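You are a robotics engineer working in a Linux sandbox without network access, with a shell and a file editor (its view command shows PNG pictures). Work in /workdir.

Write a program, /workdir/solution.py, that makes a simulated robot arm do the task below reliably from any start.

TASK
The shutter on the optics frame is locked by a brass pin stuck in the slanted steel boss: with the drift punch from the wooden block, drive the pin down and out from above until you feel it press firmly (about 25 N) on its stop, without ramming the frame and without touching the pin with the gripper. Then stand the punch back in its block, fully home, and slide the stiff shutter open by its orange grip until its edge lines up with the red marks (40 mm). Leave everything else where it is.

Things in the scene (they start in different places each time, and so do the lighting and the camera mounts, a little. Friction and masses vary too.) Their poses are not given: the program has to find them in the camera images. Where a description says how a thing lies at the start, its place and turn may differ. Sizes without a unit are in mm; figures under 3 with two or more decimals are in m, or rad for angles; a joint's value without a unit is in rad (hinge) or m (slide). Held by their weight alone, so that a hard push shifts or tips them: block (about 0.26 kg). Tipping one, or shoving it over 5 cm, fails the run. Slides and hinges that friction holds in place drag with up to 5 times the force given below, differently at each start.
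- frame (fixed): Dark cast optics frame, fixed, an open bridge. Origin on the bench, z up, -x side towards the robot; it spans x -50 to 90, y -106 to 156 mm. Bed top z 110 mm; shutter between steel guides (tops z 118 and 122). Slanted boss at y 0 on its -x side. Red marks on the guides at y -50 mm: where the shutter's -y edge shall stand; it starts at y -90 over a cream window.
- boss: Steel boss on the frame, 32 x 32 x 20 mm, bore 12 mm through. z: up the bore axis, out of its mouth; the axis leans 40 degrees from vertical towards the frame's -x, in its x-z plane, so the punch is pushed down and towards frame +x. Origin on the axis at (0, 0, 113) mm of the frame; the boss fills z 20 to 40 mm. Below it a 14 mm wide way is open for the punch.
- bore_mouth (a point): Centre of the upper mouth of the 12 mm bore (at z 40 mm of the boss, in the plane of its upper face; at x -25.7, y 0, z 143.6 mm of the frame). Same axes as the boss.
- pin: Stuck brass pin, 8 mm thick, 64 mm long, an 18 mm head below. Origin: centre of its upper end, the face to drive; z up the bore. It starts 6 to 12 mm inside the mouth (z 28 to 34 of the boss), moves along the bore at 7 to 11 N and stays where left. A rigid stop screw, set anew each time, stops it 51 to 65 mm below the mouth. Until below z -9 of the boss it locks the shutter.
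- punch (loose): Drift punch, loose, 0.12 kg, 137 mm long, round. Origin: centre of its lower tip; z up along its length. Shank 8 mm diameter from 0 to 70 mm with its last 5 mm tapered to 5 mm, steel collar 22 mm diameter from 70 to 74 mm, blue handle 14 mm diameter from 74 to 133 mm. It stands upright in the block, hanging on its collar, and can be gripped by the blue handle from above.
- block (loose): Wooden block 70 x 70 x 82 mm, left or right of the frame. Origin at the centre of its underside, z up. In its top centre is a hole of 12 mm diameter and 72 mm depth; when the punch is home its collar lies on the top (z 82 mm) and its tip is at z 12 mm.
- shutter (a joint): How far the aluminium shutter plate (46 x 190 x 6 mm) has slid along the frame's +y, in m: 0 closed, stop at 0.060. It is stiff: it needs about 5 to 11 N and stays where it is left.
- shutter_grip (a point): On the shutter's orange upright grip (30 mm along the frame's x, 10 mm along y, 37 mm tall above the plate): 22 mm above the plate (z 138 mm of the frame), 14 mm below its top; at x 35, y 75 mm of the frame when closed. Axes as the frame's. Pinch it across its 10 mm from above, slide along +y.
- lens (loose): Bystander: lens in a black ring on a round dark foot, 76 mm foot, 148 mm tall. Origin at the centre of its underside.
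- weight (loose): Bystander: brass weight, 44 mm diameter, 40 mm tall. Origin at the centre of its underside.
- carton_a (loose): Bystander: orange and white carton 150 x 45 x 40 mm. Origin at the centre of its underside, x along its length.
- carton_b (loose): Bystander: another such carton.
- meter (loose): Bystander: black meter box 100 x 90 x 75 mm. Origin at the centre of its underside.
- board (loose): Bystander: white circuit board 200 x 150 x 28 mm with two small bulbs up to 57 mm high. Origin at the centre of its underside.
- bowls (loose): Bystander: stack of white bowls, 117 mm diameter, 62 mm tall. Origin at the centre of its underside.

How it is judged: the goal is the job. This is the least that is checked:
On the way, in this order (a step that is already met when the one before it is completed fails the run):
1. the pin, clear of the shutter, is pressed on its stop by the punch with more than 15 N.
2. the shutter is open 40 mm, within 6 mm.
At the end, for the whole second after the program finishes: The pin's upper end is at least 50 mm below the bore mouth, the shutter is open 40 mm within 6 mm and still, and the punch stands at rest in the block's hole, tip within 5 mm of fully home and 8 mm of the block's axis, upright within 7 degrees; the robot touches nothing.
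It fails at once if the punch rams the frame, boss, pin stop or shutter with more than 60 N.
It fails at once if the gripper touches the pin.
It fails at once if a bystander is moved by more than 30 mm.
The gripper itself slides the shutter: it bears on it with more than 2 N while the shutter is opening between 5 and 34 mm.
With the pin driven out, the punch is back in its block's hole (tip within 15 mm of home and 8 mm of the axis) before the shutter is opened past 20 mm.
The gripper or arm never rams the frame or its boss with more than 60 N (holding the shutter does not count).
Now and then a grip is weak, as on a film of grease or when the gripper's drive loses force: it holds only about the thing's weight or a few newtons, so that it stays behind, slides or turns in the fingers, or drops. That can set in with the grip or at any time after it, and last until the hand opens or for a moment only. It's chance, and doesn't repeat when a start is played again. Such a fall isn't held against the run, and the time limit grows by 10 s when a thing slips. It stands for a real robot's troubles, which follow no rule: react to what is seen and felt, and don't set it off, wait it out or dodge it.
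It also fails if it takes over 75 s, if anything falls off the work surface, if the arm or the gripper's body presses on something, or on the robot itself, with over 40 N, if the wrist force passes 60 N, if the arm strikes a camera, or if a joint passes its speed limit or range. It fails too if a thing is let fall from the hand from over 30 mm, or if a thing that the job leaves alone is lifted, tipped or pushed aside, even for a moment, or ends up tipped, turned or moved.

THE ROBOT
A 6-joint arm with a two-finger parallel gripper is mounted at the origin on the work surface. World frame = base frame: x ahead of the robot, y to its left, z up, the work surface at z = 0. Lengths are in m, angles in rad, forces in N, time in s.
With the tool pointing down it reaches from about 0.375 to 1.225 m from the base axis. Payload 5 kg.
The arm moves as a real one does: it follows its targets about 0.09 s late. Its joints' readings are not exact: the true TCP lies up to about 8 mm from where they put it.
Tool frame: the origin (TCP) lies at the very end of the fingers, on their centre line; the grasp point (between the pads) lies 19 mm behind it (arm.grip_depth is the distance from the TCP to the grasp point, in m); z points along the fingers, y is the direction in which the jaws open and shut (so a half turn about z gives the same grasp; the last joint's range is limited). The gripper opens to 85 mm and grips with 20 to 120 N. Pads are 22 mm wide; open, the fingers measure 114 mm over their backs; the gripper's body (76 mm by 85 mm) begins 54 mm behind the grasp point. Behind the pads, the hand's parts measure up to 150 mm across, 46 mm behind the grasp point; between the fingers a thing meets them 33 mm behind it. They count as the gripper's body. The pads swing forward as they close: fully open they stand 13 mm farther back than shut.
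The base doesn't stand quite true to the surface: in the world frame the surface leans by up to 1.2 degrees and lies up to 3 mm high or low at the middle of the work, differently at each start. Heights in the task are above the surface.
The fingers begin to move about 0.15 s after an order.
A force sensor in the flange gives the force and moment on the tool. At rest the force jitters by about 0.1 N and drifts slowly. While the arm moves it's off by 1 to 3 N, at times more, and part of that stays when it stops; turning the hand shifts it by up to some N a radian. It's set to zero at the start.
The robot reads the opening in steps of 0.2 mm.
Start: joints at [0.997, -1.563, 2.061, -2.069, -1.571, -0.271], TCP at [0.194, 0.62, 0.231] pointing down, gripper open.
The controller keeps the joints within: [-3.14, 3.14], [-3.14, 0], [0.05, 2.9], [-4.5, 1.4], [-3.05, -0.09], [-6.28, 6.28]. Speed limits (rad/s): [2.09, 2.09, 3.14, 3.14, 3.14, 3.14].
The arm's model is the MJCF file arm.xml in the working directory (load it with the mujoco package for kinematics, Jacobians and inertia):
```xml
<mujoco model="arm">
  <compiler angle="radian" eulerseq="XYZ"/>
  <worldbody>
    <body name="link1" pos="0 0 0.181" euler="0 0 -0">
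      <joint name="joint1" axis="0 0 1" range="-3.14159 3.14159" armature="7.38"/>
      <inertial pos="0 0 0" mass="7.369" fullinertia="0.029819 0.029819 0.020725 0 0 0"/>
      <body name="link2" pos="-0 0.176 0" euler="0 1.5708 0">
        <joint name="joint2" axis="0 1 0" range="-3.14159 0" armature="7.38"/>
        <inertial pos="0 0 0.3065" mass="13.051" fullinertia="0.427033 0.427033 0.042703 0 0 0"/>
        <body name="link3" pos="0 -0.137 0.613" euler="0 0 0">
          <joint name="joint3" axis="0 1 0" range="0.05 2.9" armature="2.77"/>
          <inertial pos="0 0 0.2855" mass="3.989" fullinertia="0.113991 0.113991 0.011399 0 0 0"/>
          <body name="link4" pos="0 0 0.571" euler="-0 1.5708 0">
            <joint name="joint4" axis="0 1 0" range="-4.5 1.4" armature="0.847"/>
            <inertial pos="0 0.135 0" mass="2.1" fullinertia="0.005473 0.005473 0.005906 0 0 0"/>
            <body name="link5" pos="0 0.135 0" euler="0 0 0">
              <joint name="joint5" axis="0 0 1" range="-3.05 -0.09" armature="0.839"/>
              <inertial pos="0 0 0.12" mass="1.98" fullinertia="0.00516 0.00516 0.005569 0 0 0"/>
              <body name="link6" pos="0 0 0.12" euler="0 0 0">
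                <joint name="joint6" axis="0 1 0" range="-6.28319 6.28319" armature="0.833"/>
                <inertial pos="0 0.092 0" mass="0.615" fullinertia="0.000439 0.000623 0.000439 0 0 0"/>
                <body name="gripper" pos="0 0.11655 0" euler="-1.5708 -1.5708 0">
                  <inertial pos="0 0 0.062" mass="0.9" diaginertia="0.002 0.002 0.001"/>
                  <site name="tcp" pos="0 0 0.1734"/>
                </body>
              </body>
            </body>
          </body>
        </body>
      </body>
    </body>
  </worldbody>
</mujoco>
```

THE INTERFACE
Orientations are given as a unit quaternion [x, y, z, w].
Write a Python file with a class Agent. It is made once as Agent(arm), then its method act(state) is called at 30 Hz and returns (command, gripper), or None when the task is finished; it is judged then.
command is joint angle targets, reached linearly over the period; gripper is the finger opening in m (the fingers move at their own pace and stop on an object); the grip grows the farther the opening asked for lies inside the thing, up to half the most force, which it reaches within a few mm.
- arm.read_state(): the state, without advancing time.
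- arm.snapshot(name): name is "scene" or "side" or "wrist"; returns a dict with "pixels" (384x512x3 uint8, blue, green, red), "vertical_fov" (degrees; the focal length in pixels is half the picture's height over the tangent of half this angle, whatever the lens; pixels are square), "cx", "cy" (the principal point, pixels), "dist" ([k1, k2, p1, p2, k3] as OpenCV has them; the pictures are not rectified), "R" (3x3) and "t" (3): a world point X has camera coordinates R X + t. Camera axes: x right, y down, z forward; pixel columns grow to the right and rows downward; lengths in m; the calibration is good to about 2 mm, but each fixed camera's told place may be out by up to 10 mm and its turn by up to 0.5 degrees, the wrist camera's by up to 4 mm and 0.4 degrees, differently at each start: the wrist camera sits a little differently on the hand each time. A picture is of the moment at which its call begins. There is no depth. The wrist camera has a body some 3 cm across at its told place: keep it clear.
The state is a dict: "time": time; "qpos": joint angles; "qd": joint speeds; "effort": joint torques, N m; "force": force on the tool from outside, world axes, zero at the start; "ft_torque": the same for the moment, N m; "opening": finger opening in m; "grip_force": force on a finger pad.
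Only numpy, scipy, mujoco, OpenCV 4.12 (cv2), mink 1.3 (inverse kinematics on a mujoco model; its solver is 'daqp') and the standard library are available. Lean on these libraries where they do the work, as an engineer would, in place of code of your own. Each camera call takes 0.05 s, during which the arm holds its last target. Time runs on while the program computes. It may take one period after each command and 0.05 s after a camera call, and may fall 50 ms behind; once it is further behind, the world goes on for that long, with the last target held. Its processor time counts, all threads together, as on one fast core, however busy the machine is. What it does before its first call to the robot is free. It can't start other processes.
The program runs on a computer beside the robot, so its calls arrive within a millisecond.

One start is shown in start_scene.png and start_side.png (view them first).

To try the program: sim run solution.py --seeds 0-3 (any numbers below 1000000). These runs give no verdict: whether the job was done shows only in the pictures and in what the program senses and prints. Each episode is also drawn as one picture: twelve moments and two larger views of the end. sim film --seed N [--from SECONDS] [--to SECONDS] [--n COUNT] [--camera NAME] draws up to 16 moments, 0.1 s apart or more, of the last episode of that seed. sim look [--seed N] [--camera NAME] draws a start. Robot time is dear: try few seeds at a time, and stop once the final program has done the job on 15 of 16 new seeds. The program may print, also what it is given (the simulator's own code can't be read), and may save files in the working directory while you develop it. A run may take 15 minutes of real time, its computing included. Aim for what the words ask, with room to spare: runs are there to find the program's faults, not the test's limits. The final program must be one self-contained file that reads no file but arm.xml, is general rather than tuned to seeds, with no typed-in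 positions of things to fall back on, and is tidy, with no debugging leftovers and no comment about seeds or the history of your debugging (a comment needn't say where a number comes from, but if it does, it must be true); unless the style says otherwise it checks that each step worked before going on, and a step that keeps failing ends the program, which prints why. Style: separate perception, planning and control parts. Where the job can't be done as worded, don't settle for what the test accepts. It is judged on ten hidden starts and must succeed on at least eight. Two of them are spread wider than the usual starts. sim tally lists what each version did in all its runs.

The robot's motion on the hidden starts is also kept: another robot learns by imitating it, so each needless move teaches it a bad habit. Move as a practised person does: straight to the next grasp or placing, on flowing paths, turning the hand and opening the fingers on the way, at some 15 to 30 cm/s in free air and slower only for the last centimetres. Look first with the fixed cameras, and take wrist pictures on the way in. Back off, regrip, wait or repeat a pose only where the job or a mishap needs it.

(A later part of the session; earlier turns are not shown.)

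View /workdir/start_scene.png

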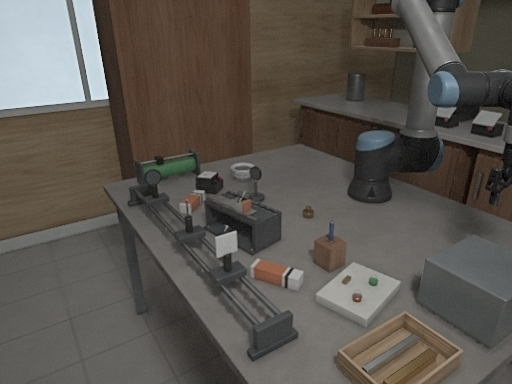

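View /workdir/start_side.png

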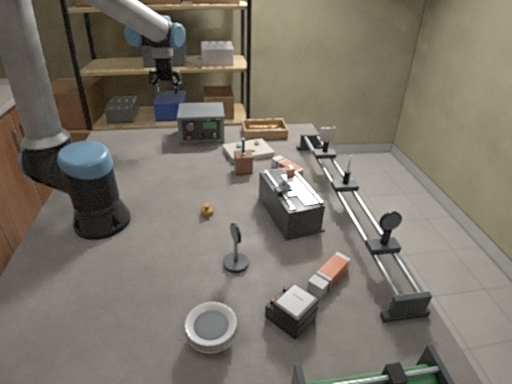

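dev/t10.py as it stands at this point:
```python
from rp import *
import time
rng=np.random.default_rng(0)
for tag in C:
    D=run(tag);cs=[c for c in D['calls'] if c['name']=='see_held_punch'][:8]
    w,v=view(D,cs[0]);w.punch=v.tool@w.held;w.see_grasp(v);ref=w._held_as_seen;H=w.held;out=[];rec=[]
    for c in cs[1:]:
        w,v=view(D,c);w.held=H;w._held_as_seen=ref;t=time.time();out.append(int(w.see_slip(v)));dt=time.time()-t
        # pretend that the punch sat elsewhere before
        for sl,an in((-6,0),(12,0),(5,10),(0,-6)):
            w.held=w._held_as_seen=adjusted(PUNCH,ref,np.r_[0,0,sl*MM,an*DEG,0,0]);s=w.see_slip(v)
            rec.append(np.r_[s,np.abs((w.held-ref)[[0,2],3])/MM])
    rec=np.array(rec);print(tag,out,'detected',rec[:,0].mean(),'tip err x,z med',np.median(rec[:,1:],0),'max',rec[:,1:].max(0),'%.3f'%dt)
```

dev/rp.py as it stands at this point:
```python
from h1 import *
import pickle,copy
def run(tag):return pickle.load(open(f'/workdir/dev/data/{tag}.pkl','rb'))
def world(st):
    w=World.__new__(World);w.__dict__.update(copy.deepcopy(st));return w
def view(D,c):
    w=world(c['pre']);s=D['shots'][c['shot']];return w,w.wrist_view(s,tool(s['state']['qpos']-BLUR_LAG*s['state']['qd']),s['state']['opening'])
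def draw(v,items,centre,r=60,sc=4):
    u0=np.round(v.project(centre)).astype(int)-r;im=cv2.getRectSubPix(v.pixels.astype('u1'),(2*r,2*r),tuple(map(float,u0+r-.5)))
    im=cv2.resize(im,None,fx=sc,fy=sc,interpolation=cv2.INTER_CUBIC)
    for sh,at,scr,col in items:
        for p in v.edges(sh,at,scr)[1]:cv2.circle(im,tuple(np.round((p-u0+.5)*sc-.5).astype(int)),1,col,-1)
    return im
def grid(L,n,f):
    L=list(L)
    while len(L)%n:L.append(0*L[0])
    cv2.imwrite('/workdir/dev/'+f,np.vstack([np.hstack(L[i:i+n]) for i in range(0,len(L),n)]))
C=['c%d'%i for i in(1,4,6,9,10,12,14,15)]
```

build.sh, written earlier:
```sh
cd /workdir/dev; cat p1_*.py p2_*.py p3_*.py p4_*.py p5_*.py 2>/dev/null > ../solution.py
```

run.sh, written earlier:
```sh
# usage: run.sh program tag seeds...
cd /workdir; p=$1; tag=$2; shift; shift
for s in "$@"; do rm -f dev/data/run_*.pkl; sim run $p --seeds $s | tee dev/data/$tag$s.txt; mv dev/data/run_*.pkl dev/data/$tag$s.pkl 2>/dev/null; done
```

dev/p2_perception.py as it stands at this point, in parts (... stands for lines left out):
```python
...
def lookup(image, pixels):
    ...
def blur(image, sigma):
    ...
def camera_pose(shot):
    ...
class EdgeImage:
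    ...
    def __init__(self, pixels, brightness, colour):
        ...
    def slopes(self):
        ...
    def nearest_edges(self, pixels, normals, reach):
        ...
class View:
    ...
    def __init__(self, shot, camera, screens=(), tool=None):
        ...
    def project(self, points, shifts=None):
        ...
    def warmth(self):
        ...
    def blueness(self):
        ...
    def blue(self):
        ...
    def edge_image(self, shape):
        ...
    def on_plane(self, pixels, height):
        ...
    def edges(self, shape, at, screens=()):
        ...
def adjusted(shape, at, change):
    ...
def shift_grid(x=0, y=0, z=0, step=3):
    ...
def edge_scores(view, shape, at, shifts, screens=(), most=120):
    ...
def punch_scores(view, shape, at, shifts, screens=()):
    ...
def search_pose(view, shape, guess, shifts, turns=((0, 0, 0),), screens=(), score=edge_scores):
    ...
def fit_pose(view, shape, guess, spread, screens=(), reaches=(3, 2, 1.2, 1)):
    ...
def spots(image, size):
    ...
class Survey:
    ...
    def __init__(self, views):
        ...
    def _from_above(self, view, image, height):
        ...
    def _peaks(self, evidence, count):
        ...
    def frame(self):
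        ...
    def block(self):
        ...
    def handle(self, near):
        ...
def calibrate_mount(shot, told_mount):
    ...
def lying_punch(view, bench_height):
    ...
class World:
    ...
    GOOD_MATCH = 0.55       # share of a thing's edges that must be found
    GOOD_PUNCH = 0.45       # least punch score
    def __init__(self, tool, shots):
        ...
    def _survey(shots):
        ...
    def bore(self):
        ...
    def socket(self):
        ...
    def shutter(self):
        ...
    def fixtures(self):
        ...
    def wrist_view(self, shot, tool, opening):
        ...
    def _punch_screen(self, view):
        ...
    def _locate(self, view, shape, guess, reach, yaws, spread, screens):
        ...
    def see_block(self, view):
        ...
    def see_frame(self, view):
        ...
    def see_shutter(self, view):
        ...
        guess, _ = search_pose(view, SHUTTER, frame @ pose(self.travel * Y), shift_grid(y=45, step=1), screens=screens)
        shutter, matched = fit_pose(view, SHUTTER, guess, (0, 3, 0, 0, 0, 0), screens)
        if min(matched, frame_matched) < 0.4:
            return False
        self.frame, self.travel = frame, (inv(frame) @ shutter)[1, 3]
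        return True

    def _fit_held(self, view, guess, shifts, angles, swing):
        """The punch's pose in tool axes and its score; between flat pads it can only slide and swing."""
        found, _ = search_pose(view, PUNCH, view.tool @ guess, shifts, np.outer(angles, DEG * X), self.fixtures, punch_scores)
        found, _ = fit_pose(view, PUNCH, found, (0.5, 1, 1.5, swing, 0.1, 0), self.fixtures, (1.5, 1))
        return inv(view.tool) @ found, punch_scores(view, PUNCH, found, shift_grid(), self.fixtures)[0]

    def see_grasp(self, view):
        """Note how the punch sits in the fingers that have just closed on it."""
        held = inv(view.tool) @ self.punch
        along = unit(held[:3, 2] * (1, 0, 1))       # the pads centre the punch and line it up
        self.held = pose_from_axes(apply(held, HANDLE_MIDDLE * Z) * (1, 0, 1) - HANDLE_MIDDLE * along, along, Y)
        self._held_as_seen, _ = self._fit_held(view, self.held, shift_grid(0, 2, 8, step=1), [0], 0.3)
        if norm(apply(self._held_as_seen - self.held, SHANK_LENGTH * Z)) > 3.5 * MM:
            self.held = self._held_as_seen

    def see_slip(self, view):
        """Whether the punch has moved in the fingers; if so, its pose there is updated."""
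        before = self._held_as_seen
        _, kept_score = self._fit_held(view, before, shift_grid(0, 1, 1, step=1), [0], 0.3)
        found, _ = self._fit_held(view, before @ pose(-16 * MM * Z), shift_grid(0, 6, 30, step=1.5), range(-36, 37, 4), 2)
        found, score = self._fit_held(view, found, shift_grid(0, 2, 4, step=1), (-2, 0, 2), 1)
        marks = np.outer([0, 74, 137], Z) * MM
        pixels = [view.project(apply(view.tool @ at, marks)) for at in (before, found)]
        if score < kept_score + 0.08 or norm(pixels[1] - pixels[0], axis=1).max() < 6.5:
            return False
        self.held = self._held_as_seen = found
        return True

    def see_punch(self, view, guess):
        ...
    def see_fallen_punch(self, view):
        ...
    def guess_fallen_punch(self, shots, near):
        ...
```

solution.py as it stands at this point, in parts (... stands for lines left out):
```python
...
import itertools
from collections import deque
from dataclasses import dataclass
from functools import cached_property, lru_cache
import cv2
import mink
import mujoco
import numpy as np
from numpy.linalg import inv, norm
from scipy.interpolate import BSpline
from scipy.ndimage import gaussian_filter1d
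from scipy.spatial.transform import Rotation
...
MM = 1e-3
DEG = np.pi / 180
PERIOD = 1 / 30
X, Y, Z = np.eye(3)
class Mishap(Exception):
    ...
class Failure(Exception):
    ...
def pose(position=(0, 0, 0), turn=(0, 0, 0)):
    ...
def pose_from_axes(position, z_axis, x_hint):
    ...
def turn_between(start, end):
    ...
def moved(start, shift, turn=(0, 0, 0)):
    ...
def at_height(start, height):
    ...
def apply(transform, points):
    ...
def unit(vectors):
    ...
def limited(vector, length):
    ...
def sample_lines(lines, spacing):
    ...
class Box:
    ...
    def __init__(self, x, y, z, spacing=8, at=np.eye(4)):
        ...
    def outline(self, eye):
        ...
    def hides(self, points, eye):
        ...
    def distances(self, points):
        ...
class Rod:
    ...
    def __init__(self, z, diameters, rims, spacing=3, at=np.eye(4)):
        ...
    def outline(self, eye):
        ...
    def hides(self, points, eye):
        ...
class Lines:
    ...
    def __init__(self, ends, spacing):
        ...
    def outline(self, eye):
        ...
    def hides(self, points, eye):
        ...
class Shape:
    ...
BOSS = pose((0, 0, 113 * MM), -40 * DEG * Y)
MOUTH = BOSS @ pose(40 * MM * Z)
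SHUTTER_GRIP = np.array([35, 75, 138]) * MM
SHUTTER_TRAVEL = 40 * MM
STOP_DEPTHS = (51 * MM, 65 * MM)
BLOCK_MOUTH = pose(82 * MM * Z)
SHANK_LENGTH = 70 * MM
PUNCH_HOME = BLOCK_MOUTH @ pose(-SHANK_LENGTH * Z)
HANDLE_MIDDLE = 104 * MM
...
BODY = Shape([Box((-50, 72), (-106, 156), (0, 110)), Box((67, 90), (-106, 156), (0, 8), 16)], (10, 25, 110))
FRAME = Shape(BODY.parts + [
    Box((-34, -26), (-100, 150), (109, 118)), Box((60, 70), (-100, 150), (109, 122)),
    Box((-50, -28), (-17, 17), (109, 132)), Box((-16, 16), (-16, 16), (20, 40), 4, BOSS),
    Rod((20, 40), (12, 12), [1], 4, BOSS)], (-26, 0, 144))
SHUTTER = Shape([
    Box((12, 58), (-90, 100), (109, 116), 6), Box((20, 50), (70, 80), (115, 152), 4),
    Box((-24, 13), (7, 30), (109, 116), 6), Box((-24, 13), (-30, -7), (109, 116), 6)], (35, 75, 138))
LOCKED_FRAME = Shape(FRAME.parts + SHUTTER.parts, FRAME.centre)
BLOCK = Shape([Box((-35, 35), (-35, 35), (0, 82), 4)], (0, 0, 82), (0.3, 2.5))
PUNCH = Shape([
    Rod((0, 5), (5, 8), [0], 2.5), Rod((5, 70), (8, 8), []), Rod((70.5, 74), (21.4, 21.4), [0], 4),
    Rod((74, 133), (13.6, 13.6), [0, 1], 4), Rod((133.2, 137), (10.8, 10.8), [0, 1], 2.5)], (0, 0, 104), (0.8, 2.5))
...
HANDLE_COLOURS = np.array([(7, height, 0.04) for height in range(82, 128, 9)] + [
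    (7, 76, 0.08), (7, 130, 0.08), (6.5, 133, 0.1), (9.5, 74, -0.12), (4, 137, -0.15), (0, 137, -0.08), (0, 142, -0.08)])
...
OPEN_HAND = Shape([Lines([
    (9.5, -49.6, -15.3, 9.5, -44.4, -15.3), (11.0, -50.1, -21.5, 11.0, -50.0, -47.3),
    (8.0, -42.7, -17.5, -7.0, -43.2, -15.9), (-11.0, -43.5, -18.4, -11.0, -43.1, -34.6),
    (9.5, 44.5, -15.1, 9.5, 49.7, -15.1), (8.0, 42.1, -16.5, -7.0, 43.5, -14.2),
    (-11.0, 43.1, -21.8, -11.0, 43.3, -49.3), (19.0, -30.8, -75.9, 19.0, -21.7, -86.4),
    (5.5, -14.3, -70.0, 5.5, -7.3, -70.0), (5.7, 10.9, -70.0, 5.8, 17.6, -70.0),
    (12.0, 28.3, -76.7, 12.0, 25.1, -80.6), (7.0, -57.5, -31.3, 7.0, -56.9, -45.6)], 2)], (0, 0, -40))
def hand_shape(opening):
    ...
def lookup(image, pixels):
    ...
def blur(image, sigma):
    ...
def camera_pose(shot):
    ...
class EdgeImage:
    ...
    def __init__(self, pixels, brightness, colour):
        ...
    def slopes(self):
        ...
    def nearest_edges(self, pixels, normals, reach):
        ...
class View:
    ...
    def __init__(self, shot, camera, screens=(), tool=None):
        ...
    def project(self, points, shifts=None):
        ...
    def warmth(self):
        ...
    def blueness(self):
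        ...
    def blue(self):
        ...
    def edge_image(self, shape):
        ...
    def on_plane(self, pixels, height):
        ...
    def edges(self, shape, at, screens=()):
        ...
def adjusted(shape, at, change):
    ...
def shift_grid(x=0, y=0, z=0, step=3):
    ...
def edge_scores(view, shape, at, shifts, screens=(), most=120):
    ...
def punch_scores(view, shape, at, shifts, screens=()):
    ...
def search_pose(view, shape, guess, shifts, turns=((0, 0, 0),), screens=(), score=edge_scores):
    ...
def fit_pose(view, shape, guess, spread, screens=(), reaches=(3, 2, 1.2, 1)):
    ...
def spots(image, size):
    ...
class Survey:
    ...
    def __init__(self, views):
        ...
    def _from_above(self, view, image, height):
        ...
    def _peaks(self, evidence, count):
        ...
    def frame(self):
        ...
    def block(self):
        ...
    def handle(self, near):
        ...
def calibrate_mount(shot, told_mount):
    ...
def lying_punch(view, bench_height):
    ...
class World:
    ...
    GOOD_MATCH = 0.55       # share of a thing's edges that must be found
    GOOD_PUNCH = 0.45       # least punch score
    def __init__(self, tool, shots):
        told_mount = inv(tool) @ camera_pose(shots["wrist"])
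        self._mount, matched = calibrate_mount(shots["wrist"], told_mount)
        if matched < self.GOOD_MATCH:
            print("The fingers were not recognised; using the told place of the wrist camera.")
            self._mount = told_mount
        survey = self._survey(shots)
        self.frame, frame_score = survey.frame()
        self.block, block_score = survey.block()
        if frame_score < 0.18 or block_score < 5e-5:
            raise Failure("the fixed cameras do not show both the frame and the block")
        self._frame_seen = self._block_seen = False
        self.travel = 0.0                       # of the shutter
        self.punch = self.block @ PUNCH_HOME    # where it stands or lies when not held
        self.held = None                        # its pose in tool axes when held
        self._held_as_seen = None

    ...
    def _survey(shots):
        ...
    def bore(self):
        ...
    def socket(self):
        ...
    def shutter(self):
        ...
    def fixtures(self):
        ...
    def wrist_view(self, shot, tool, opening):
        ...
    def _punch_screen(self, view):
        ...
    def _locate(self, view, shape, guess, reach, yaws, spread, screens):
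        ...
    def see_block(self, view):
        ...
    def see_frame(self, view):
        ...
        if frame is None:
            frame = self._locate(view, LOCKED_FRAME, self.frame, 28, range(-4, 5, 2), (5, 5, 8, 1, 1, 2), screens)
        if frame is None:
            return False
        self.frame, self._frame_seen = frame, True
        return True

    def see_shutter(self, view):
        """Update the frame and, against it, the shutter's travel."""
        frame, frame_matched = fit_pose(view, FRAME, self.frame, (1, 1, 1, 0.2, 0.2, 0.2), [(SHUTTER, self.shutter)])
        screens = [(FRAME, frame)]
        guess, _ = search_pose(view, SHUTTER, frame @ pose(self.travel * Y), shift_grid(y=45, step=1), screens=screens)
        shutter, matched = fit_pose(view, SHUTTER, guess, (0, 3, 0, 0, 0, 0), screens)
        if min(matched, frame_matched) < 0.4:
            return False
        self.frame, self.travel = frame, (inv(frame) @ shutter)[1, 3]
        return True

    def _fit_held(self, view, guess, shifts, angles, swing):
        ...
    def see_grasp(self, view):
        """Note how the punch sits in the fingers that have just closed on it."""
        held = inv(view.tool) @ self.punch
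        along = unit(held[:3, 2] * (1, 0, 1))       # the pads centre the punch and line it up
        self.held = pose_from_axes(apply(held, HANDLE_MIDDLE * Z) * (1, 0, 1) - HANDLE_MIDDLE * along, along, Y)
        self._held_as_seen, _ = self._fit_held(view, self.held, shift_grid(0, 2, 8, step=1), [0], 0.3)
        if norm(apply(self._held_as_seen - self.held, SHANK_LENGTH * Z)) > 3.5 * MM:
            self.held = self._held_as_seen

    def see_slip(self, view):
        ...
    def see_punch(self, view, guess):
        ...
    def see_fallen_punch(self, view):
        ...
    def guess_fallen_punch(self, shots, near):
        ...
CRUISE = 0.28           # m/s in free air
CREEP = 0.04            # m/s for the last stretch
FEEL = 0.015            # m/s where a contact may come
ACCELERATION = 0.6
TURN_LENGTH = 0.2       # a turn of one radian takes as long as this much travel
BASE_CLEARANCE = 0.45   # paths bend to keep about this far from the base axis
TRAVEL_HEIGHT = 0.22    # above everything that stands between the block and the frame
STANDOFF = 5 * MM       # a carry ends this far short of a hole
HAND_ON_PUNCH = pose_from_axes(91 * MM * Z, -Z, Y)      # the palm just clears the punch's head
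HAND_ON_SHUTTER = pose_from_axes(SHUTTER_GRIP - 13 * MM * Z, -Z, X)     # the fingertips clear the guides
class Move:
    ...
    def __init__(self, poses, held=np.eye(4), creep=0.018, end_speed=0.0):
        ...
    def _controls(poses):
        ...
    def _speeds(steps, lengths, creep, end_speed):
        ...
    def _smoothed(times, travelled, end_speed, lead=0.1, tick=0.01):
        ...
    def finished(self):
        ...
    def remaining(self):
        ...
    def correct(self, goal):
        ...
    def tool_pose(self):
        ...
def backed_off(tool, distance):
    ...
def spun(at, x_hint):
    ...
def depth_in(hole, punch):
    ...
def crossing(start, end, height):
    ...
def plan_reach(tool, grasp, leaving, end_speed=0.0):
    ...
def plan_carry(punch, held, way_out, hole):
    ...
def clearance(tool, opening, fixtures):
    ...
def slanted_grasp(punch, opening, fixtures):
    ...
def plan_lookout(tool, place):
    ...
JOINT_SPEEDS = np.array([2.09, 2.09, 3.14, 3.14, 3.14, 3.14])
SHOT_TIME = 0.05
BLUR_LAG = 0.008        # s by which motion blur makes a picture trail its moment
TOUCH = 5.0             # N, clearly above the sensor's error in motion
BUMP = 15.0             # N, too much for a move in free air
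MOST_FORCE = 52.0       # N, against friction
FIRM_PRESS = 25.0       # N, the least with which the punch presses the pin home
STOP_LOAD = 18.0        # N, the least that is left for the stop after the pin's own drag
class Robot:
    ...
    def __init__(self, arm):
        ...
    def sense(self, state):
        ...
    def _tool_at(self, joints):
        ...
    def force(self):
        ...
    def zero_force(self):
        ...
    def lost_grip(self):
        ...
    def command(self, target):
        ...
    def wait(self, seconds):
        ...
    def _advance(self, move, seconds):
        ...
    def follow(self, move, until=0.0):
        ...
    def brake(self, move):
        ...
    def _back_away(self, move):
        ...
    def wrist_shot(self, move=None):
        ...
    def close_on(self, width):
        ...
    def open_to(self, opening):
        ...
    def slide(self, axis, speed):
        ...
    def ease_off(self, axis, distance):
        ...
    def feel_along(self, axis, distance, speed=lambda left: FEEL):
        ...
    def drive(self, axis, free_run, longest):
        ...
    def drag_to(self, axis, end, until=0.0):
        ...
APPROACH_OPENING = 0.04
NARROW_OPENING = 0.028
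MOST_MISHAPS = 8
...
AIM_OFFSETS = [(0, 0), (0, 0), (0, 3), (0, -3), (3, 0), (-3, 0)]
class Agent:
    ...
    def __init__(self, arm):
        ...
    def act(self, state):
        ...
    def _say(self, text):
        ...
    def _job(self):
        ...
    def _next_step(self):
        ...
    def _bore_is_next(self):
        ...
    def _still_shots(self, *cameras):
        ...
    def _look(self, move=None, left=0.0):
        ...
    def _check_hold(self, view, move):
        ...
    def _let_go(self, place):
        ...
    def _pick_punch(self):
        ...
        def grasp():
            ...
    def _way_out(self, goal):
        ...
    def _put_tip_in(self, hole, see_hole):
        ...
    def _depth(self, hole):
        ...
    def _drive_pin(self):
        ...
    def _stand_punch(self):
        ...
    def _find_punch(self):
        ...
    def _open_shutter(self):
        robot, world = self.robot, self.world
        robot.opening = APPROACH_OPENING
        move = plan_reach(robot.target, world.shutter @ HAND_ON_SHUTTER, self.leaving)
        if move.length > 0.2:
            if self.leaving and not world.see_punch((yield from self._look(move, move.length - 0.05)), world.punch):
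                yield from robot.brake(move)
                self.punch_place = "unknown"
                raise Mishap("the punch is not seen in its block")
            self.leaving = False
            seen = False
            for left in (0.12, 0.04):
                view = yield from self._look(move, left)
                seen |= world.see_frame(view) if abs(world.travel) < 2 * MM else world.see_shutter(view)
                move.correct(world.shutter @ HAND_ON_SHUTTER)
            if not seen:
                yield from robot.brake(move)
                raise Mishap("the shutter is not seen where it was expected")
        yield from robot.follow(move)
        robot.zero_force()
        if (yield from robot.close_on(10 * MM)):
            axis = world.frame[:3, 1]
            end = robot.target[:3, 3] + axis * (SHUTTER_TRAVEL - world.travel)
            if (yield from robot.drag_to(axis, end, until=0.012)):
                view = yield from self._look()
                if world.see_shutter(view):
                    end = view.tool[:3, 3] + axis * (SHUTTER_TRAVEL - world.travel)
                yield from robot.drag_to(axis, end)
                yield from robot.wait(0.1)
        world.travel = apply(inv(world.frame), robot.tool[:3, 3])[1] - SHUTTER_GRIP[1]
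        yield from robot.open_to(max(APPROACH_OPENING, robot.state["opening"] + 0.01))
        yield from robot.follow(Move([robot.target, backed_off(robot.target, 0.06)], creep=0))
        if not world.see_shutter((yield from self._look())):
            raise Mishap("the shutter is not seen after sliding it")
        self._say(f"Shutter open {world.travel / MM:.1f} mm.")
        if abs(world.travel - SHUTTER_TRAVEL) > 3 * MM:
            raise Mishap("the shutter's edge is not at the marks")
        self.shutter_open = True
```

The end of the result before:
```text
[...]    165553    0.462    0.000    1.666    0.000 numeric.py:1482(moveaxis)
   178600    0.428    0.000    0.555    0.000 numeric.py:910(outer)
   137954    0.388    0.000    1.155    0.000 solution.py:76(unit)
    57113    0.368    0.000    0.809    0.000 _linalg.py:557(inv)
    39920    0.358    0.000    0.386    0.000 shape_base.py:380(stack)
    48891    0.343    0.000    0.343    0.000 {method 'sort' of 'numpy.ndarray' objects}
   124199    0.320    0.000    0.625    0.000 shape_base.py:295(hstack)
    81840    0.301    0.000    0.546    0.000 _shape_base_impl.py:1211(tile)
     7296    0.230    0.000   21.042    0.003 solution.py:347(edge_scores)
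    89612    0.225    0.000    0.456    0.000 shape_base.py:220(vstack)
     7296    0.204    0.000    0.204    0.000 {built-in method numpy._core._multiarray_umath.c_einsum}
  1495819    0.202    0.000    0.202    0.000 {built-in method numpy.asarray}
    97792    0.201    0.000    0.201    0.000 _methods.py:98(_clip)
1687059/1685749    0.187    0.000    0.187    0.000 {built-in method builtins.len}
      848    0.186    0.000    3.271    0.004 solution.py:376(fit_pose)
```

```bash
cd /workdir/dev; python - <<'E'
s=open('p2_perception.py').read()
a=s.index('    def _fit_held');b=s.index('    def see_grasp')
s=s[:a]+'''    def _fit_held(self, view, guess, shifts, angles):
        """The punch's pose in tool axes and its score; between flat pads it can only slide and swing."""
        found, _ = search_pose(view, PUNCH, view.tool @ guess, shifts, np.outer(angles, DEG * X), self.fixtures, punch_scores)
        swing = 0.3 + np.ptp(angles) / 8
        found, _ = fit_pose(view, PUNCH, found, (0.5, 1, 1.5, swing, 0.1, 0), self.fixtures, (1.5, 1))
        return inv(view.tool) @ found, punch_scores(view, PUNCH, found, shift_grid(), self.fixtures)[0]

'''+s[b:]
s=s.replace("step=1), [0], 0.3)","step=1), [0])")
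a=s.index('        found, _ = self._fit_held(view, before @');b=s.index('        marks = np.outer([0, 74')
s=s[:a]+'''        rough, _ = search_pose(view, PUNCH, view.tool @ before @ pose(-16 * MM * Z), shift_grid(0, 6, 30, step=2),
                               np.outer(range(-35, 36, 5), DEG * X), score=punch_scores)
        found, score = self._fit_held(view, inv(view.tool) @ rough, shift_grid(0, 2, 5, step=1), (-2, 0, 2))
'''+s[b:]
open('p2_perception.py','w').write(s)
E
sh build.sh; python t10.py;  sh run.sh dev/logged.py d 1 2 3 5 7 8 | grep -v "^1 run\|drawn\|printed"
```

```text
c1 [0, 0, 0, 0, 0, 0, 0] detected 1.0 tip err x,z med [1.  0.4] max [27.6  4.3] 0.046
c4 [0, 0, 0, 0, 0, 0, 0] detected 1.0 tip err x,z med [1.1 0.6] max [2.9 2.1] 0.049
c6 [0, 0, 0, 0, 0, 0, 0] detected 0.7857142857142857 tip err x,z med [0.3 3.6] max [3. 6.] 0.050
c9 [0, 0, 0, 0, 0, 0, 0] detected 0.75 tip err x,z med [0.4 1.5] max [3.8 6.4] 0.050
c10 [0, 0, 0, 0, 0, 0, 0] detected 1.0 tip err x,z med [0.4 0.6] max [1.2 2.1] 0.048
c12 [0, 0, 0, 0, 0, 0, 0] detected 1.0 tip err x,z med [0.4 1.7] max [1.2 3.3] 0.048
c14 [0, 0, 0, 0, 0, 0, 0] detected 0.9642857142857143 tip err x,z med [1.1 1.3] max [2.4 6. ] 0.050
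c15 [0, 0, 0, 0, 0, 0, 0] detected 0.9285714285714286 tip err x,z med [0.5 0.4] max [1.2 6. ] 0.048
seed 1: ran (22.07 s, 0.07 s of it while the program computed)
  peaks (forces smoothed over 0.04 s; joint_speed as a share of its limit): {'wrist_N': 30.36, 'joint_speed': 0.63}
      3.2 s  Punch gripped.
      9.5 s  Pin 51.4 mm deep, pressed with 25.4 N after a drag of 9.3 N.
     14.5 s  Punch 67.0 mm deep in its block.
     20.7 s  Shutter open 37.9 mm.
     20.7 s  Done.
seed 2: ran (26.28 s, 0.08 s of it while the program computed)
  peaks (forces smoothed over 0.04 s; joint_speed as a share of its limit): {'wrist_N': 32.94, 'joint_speed': 0.61}
      5.4 s  Punch gripped.
     12.9 s  Pin 60.5 mm deep, pressed with 25.0 N after a drag of 8.5 N.
     18.3 s  Punch 70.3 mm deep in its block.
     24.9 s  Shutter open 39.3 mm.
     24.9 s  Done.
seed 3: ran (24.46 s, 0.12 s of it while the program computed)
  peaks (forces smoothed over 0.04 s; joint_speed as a share of its limit): {'wrist_N': 32.19, 'joint_speed': 0.65}
      3.5 s  Punch gripped.
     11.1 s  Pin 60.0 mm deep, pressed with 24.7 N after a drag of 8.5 N.
     16.8 s  Punch 70.3 mm deep in its block.
     23.1 s  Shutter open 39.0 mm.
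     23.1 s  Done.
seed 5: ran (26.35 s, 0.12 s of it while the program computed)
  peaks (forces smoothed over 0.04 s; joint_speed as a share of its limit): {'wrist_N': 30.22, 'joint_speed': 0.5}
      5.2 s  Punch gripped.
     12.7 s  Pin 60.2 mm deep, pressed with 26.2 N after a drag of 9.0 N.
     18.2 s  Punch 70.2 mm deep in its block.
     25.0 s  Shutter open 38.2 mm.
     25.0 s  Done.
seed 7: ran (33.81 s, 0.12 s of it while the program computed)
  peaks (forces smoothed over 0.04 s; joint_speed as a share of its limit): {'wrist_N': 29.92, 'joint_speed': 0.54}
      3.8 s  Punch gripped.
      4.6 s  Mishap: the fingers closed on nothing.
      5.0 s  The punch is in the block.
      6.7 s  Punch gripped.
      7.7 s  Mishap: the punch slipped in the fingers.
     12.2 s  Punch 82.3 mm deep in its block.
     13.6 s  Punch gripped.
     20.9 s  Pin 60.7 mm deep, pressed with 26.4 N after a drag of 9.3 N.
     26.2 s  Punch 70.3 mm deep in its block.
     32.5 s  Shutter open 38.9 mm.
     32.5 s  Done.
seed 8: ran (26.68 s, 0.12 s of it while the program computed)
  peaks (forces smoothed over 0.04 s; joint_speed as a share of its limit): {'wrist_N': 33.36, 'joint_speed': 0.6}
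      5.2 s  Punch gripped.
     13.3 s  Pin 65.3 mm deep, pressed with 23.9 N after a drag of 8.4 N.
     18.7 s  Punch 70.1 mm deep in its block.
     25.3 s  Shutter open 40.0 mm.
     25.3 s  Done.
```

```bash
cd /workdir/dev; cat > hist.py <<'E'
from rp import *
D=run(sys.argv[1]);O=[]
for c in D['calls']:
    a,b=c['pre'],c['post'];t=D['shots'][c['shot']]['state']['time'];w,v=view(D,c);n=c['name']
    s='%5.2f #%d %-16s %s'%(t,c['shot'],n,c['result'])
    if n=='see_block':s+=' %s tilt %s'%(((b['block']-a['block'])@BLOCK_MOUTH)[:3,3]/MM,b['block'][:2,2]/DEG)
    if n in('see_frame','see_shutter'):s+=' %s %s travel %.1f'%(((b['frame']-a['frame'])@MOUTH)[:3,3]/MM,turn_between(a['frame'],b['frame'])/DEG,b['travel']/MM)
    if n in('see_grasp','see_slip'):
        s+=' held %s %.1f seen %s'%(b['held'][:3,3]/MM,b['held'][0,2]/DEG,b['_held_as_seen'][:3,3]/MM)
        O.append(draw(v,[(PUNCH,v.tool@b['_held_as_seen'],w.fixtures,(0,255,0))],apply(v.tool,[0,0,0]),75,3)[:,110:340]);cv2.putText(O[-1],'%.1f'%t,(5,18),0,.6,(0,255,255),2)
    if 'punch' in n:s+=' %s %s'%(b['punch'][:3,3]/MM,b['punch'][:3,2]/DEG)
    print(s)
L=D['log'];p=-1
print('grip',[(round(l['time'],2),round(l['grip_force']),round(l['opening']*1000,1)) for l,m in zip(L[1:],L) if abs(l['grip_force']-m['grip_force'])>5])
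print('cpu',sorted([round(l['cpu'],3) for l in L])[-8:])
grid(O,8,'a.png')
E
python hist.py d1; cp a.png b.png; python hist.py d7
```

View /workdir/dev/a.png

View /workdir/dev/b.png

```text
 1.79 #3 see_block        True [-1.9 -0.1  7.6] tilt [-0.2  0. ]
 2.41 #4 see_block        True [ 0.3 -0.1  1. ] tilt [-0.2  0.1]
 3.19 #5 see_grasp        None held [-0.  -0.  91.1] 0.0 seen [-0.8  0.1 91.7]
 3.88 #6 see_slip         False held [-0.  -0.  91.1] 0.0 seen [-0.8  0.1 91.7]
 5.12 #7 see_slip         False held [-0.  -0.  91.1] 0.0 seen [-0.8  0.1 91.7]
 5.12 #7 see_frame        True [-3.7 -1.8 -1.8] [-0.3  0.5  0.3] travel 0.0
 5.88 #8 see_slip         False held [-0.  -0.  91.1] 0.0 seen [-0.8  0.1 91.7]
 5.88 #8 see_frame        True [ 0.  -1.7 -0.4] [-0.  -0.1 -0. ] travel 0.0
 9.46 #9 see_slip         False held [-0.  -0.  91.1] 0.0 seen [-0.8  0.1 91.7]
10.04 #10 see_slip         False held [-0.  -0.  91.1] 0.0 seen [-0.8  0.1 91.7]
11.49 #11 see_slip         False held [-0.  -0.  91.1] 0.0 seen [-0.8  0.1 91.7]
11.49 #11 see_block        True [ 1.  -2.3  0.1] tilt [-0.2  0.1]
12.14 #12 see_slip         False held [-0.  -0.  91.1] 0.0 seen [-0.8  0.1 91.7]
12.14 #12 see_block        True [-0.6  2.4 -0. ] tilt [-0.3  0.1]
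15.29 #13 see_punch        True [375.1 347.9  20.6] [-0.6  1.  57.3]
16.81 #14 see_frame        True [4.5 3.2 2.8] [-0.1  1.1  0.3] travel 0.0
17.16 #15 see_frame        True [-0.4 -1.1 -0.3] [ 0.1 -0.1 -0.3] travel 0.0
19.07 #16 see_shutter      True [ 0.1  0.1 -0.3] [-0.1  0.2 -0.1] travel 24.1
20.73 #17 see_shutter      True [ 0.1  0.5 -0.8] [0.  0.  0.1] travel 37.9
grip [(3.16, 58, 12.6), (5.51, 31, 13.0), (5.54, 14, 13.5), (5.67, 58, 12.6), (14.69, 5, 14.0), (18.24, 25, 9.3), (18.27, 63, 8.9), (19.79, 3, 10.3)]
cpu [0.055, 0.057, 0.06, 0.062, 0.065, 0.073, 0.085, 0.163]
 2.41 #3 see_block        True [14.6 -4.4 10.8] tilt [-0.2 -0.3]
 3.02 #4 see_block        True [ 0.4 -0.8 -0.9] tilt [-0.3 -0.4]
 3.81 #5 see_grasp        None held [-0.  -0.  91.1] 0.0 seen [-0.9 -0.1 91.8]
 4.96 #6 see_punch        True [493.7 198.9  18.4] [ 0.1 -4.9 57.1]
 6.74 #7 see_grasp        None held [-0.1 -0.  91.2] 0.0 seen [ 0.1  0.2 89.2]
 7.42 #8 see_slip         True held [-6.7  0.6 88.3] 2.9 seen [-6.7  0.6 88.3]
 8.34 #9 see_slip         False held [-6.7  0.6 88.3] 2.9 seen [-6.7  0.6 88.3]
 8.34 #9 see_block        True [ 0.2 -0.5  0.1] tilt [-0.3 -0.4]
13.59 #10 see_grasp        None held [-0.  -0.  91.1] 0.0 seen [-0.5  0.1 91.5]
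14.28 #11 see_slip         False held [-0.  -0.  91.1] 0.0 seen [-0.5  0.1 91.5]
15.43 #12 see_slip         False held [-0.  -0.  91.1] 0.0 seen [-0.5  0.1 91.5]
15.43 #12 see_frame        True [  6.8 -12.7  -2.1] [ 0.3 -1.1 -0.7] travel 0.0
16.07 #13 see_slip         False held [-0.  -0.  91.1] 0.0 seen [-0.5  0.1 91.5]
16.07 #13 see_frame        True [-0.1 -1.7 -0.2] [-0.  -0.3  0.1] travel 0.0
20.93 #14 see_slip         False held [-0.  -0.  91.1] 0.0 seen [-0.5  0.1 91.5]
21.54 #15 see_slip         False held [-0.  -0.  91.1] 0.0 seen [-0.5  0.1 91.5]
22.79 #16 see_slip         False held [-0.  -0.  91.1] 0.0 seen [-0.5  0.1 91.5]
22.79 #16 see_block        True [ 0.9 -2.5  0.1] tilt [-0.3 -0.3]
23.44 #17 see_slip         False held [-0.  -0.  91.1] 0.0 seen [-0.5  0.1 91.5]
23.44 #17 see_block        True [-0.9  2.5  0.1] tilt [-0.4 -0.3]
26.93 #18 see_punch        True [497.3 189.7  20.3] [-1.4 -0.  57.3]
28.51 #19 see_frame        True [1.6 0.3 1.8] [0.2 0.6 0.5] travel 0.0
28.89 #20 see_frame        True [ 0.3 -0.2  0.5] [ 0.   0.2 -0.3] travel 0.0
30.81 #21 see_shutter      True [ 0.1 -0.3 -1. ] [-0. -0. -0.] travel 24.0
32.46 #22 see_shutter      True [ 0.2 -0.4 -0.1] [0.  0.1 0. ] travel 38.9
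grip [(3.77, 58, 12.6), (3.99, 24, 13.3), (4.03, 12, 13.5), (4.39, 0, 11.2), (6.71, 58, 12.6), (10.39, 25, 13.3), (10.43, 16, 13.5), (12.39, 0, 14.9), (13.56, 58, 12.6), (26.32, 4, 14.0), (29.98, 26, 9.3), (30.01, 63, 8.9), (31.52, 4, 10.3)]
cpu [0.06, 0.06, 0.064, 0.07, 0.079, 0.079, 0.087, 0.192]
```

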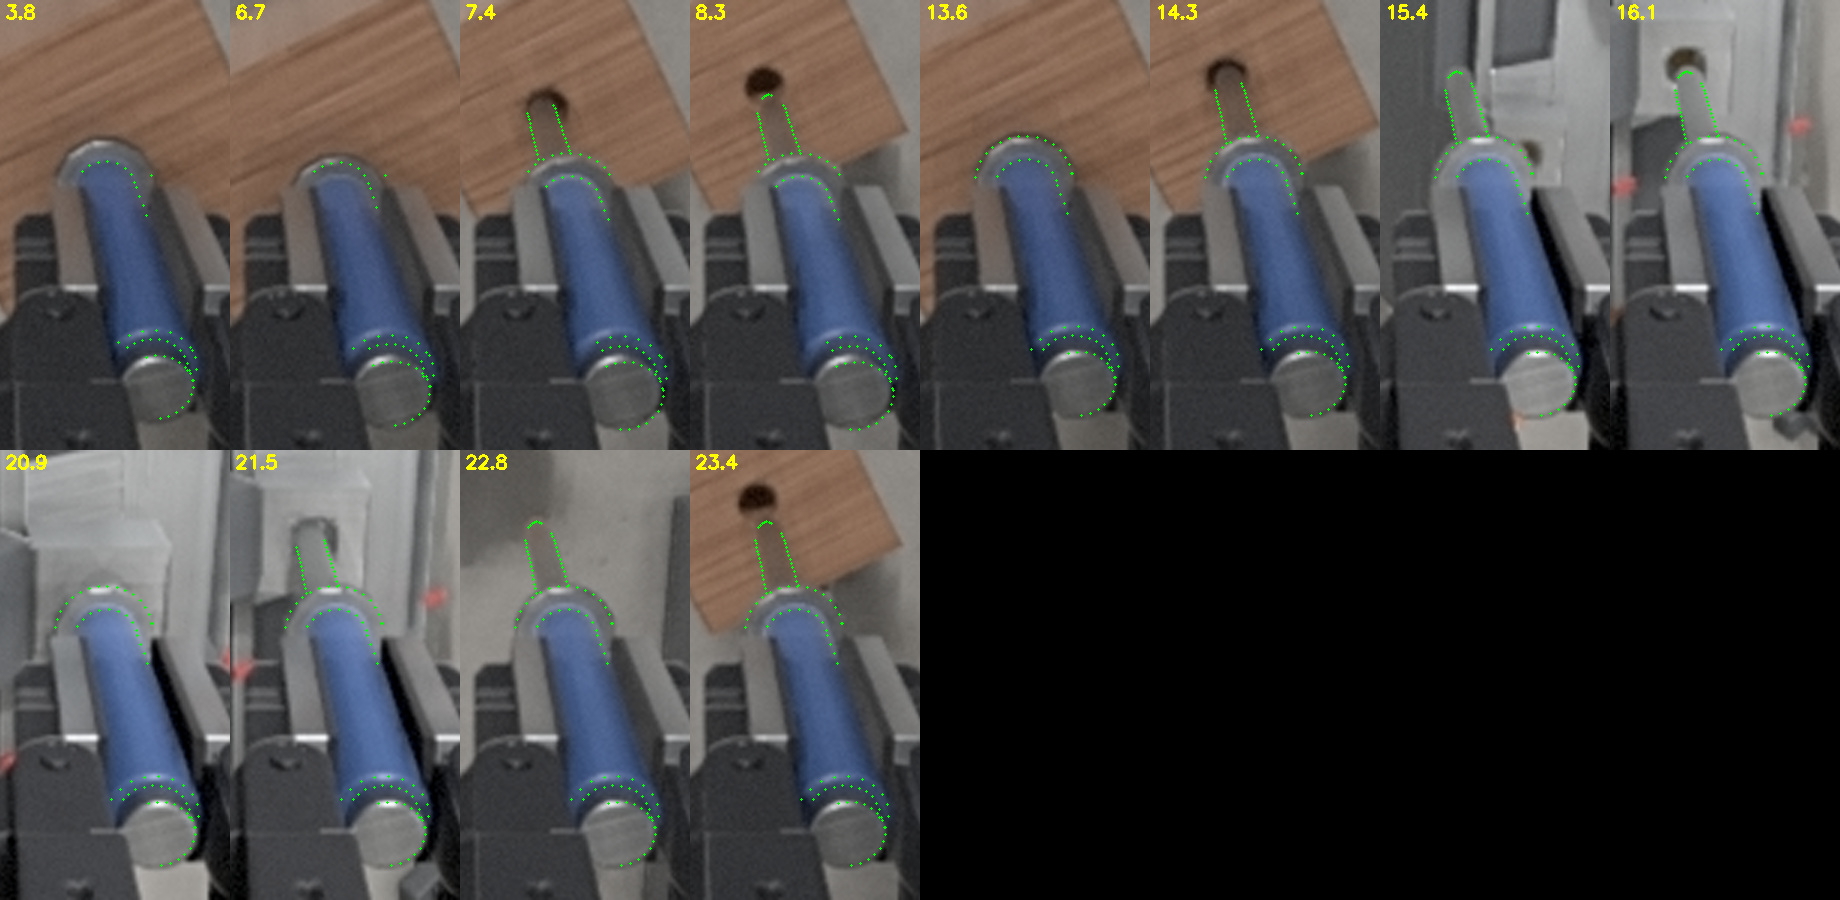

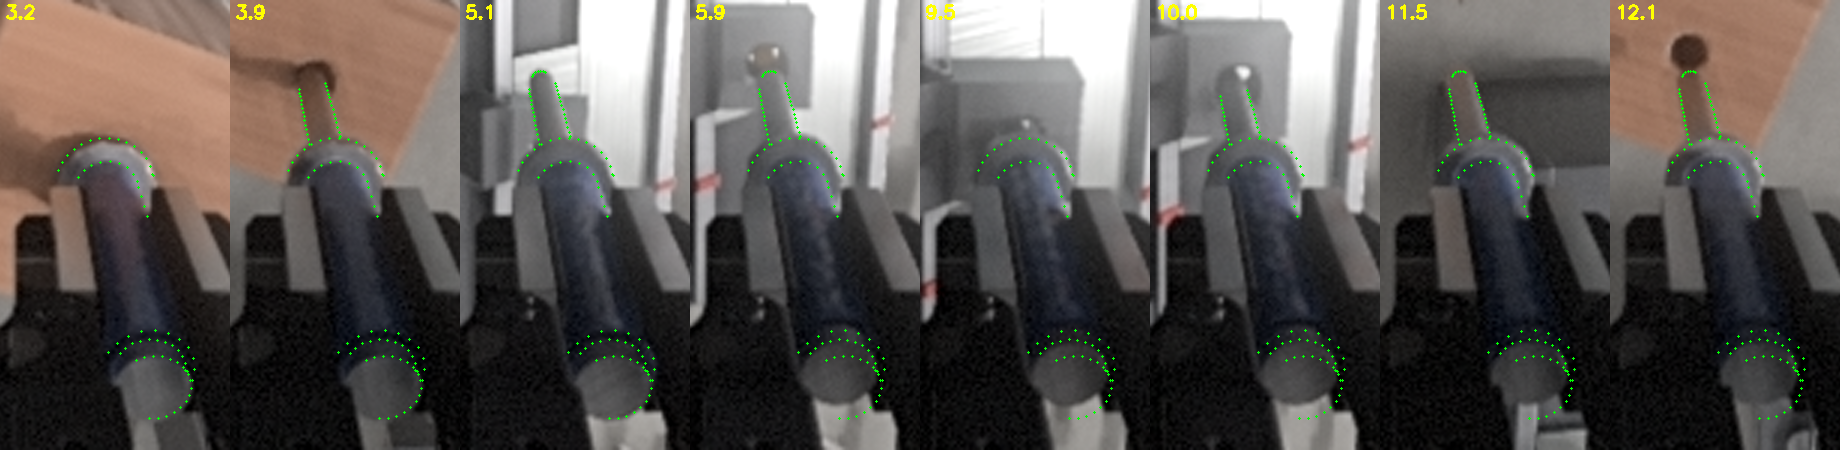

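```bash
cd /workdir/dev; cat > t12.py <<'E'
from rp import *
O=[];O2=[]
for tag in ['d%d'%i for i in(1,2,3,5,7,8)]:
    D=run(tag);L=D['log'];cs=[c for c in D['calls'] if c['name']=='see_shutter'];F=cs[0]['pre']['frame']
    f=[l for l in L if .007<l['opening']<.0105 and l['grip_force']>5];y=lambda T:(apply(inv(F),T[:3,3])[1]-.075)/MM
    w,v=view(D,cs[0]);print(tag,'hand start %.1f pic %.1f (seen %.1f) end %.1f (seen %.1f)'%(y(f[0]['tool']),y(v.tool),cs[0]['post']['travel']/MM,y(f[-1]['tool']),cs[1]['post']['travel']/MM))
    w,v=view(D,cs[1]);w=world(cs[1]['post'])
    im=cv2.resize(v.pixels[100:300,200:512].astype('u1'),None,fx=3,fy=3,interpolation=cv2.INTER_CUBIC)
    for sh,at,sc in((FRAME,w.frame,[(SHUTTER,w.shutter)]),(SHUTTER,w.shutter,[(FRAME,w.frame)])):
        for p in v.edges(sh,at,sc)[1]:cv2.circle(im,tuple(np.round((p-[200,100])*3+1).astype(int)),1,(0,255,0),-1)
    O2.append(im)
    c=[c for c in D['calls'] if c['name']=='see_frame'][1];w,v=view(D,c);w=world(c['post'])
    O.append(draw(v,[(LOCKED_FRAME,w.frame,w._punch_screen(v),(0,255,0)),(PUNCH,v.tool@w.held,(),(0,0,255))],w.bore[:3,3],26,6))
    B=w.bore;t0=D['shots'][c['shot']]['state']['time'];z=None;R=[]
    for l in L:
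        d=-apply(inv(B),(l['tool']@w.held)[:3,3])[2]/MM
        if t0<l['time']<t0+6:R.append(np.r_[d,B[:3,:3].T@l['force']])
    R=np.array(R);R[:,1:]-=R[(R[:,0]>-6)&(R[:,0]<-1)][:5,1:].mean(0);print('   pin at %.1f'%R[R[:,3]>5][0,0],[R[(R[:,0]>a)&(R[:,0]<a+6)][:8,1:3].mean(0).round(1).tolist() for a in(0,12,25,40)])
grid(O,6,'a.png');grid(O2[:4],2,'b.png')
E
python t12.py
```

View /workdir/dev/a.png

View /workdir/dev/b.png

```text
d1 hand start -0.0 pic 23.4 (seen 24.1) end 38.5 (seen 37.9)
   pin at 5.4 [[0.7, -0.5], [-0.8, -0.7], [-0.2, -0.6], [-0.2, -0.1]]
d2 hand start -0.0 pic 23.4 (seen 23.9) end 38.8 (seen 39.3)
   pin at 7.7 [[-0.2, 0.2], [-1.3, 0.1], [-2.0, 0.1], [-2.4, 0.1]]
d3 hand start -0.1 pic 23.4 (seen 24.2) end 38.4 (seen 39.0)
   pin at 8.7 [[-0.1, -0.6], [-1.0, -0.2], [-0.9, -0.0], [-0.4, 0.9]]
d5 hand start 0.0 pic 23.4 (seen 24.3) end 38.5 (seen 38.2)
   pin at 8.6 [[0.4, -0.1], [-0.7, 0.0], [-0.8, -0.2], [-1.6, -0.2]]
d7 hand start 0.0 pic 23.3 (seen 24.0) end 38.5 (seen 38.9)
   pin at 11.6 [[-0.4, -0.2], [-1.6, -0.2], [-1.7, 0.4], [-2.2, 0.4]]
d8 hand start 0.0 pic 23.4 (seen 23.2) end 39.4 (seen 40.0)
   pin at 10.6 [[-0.1, 0.4], [-1.7, 0.6], [-1.1, 0.3], [-1.6, 0.4]]
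```

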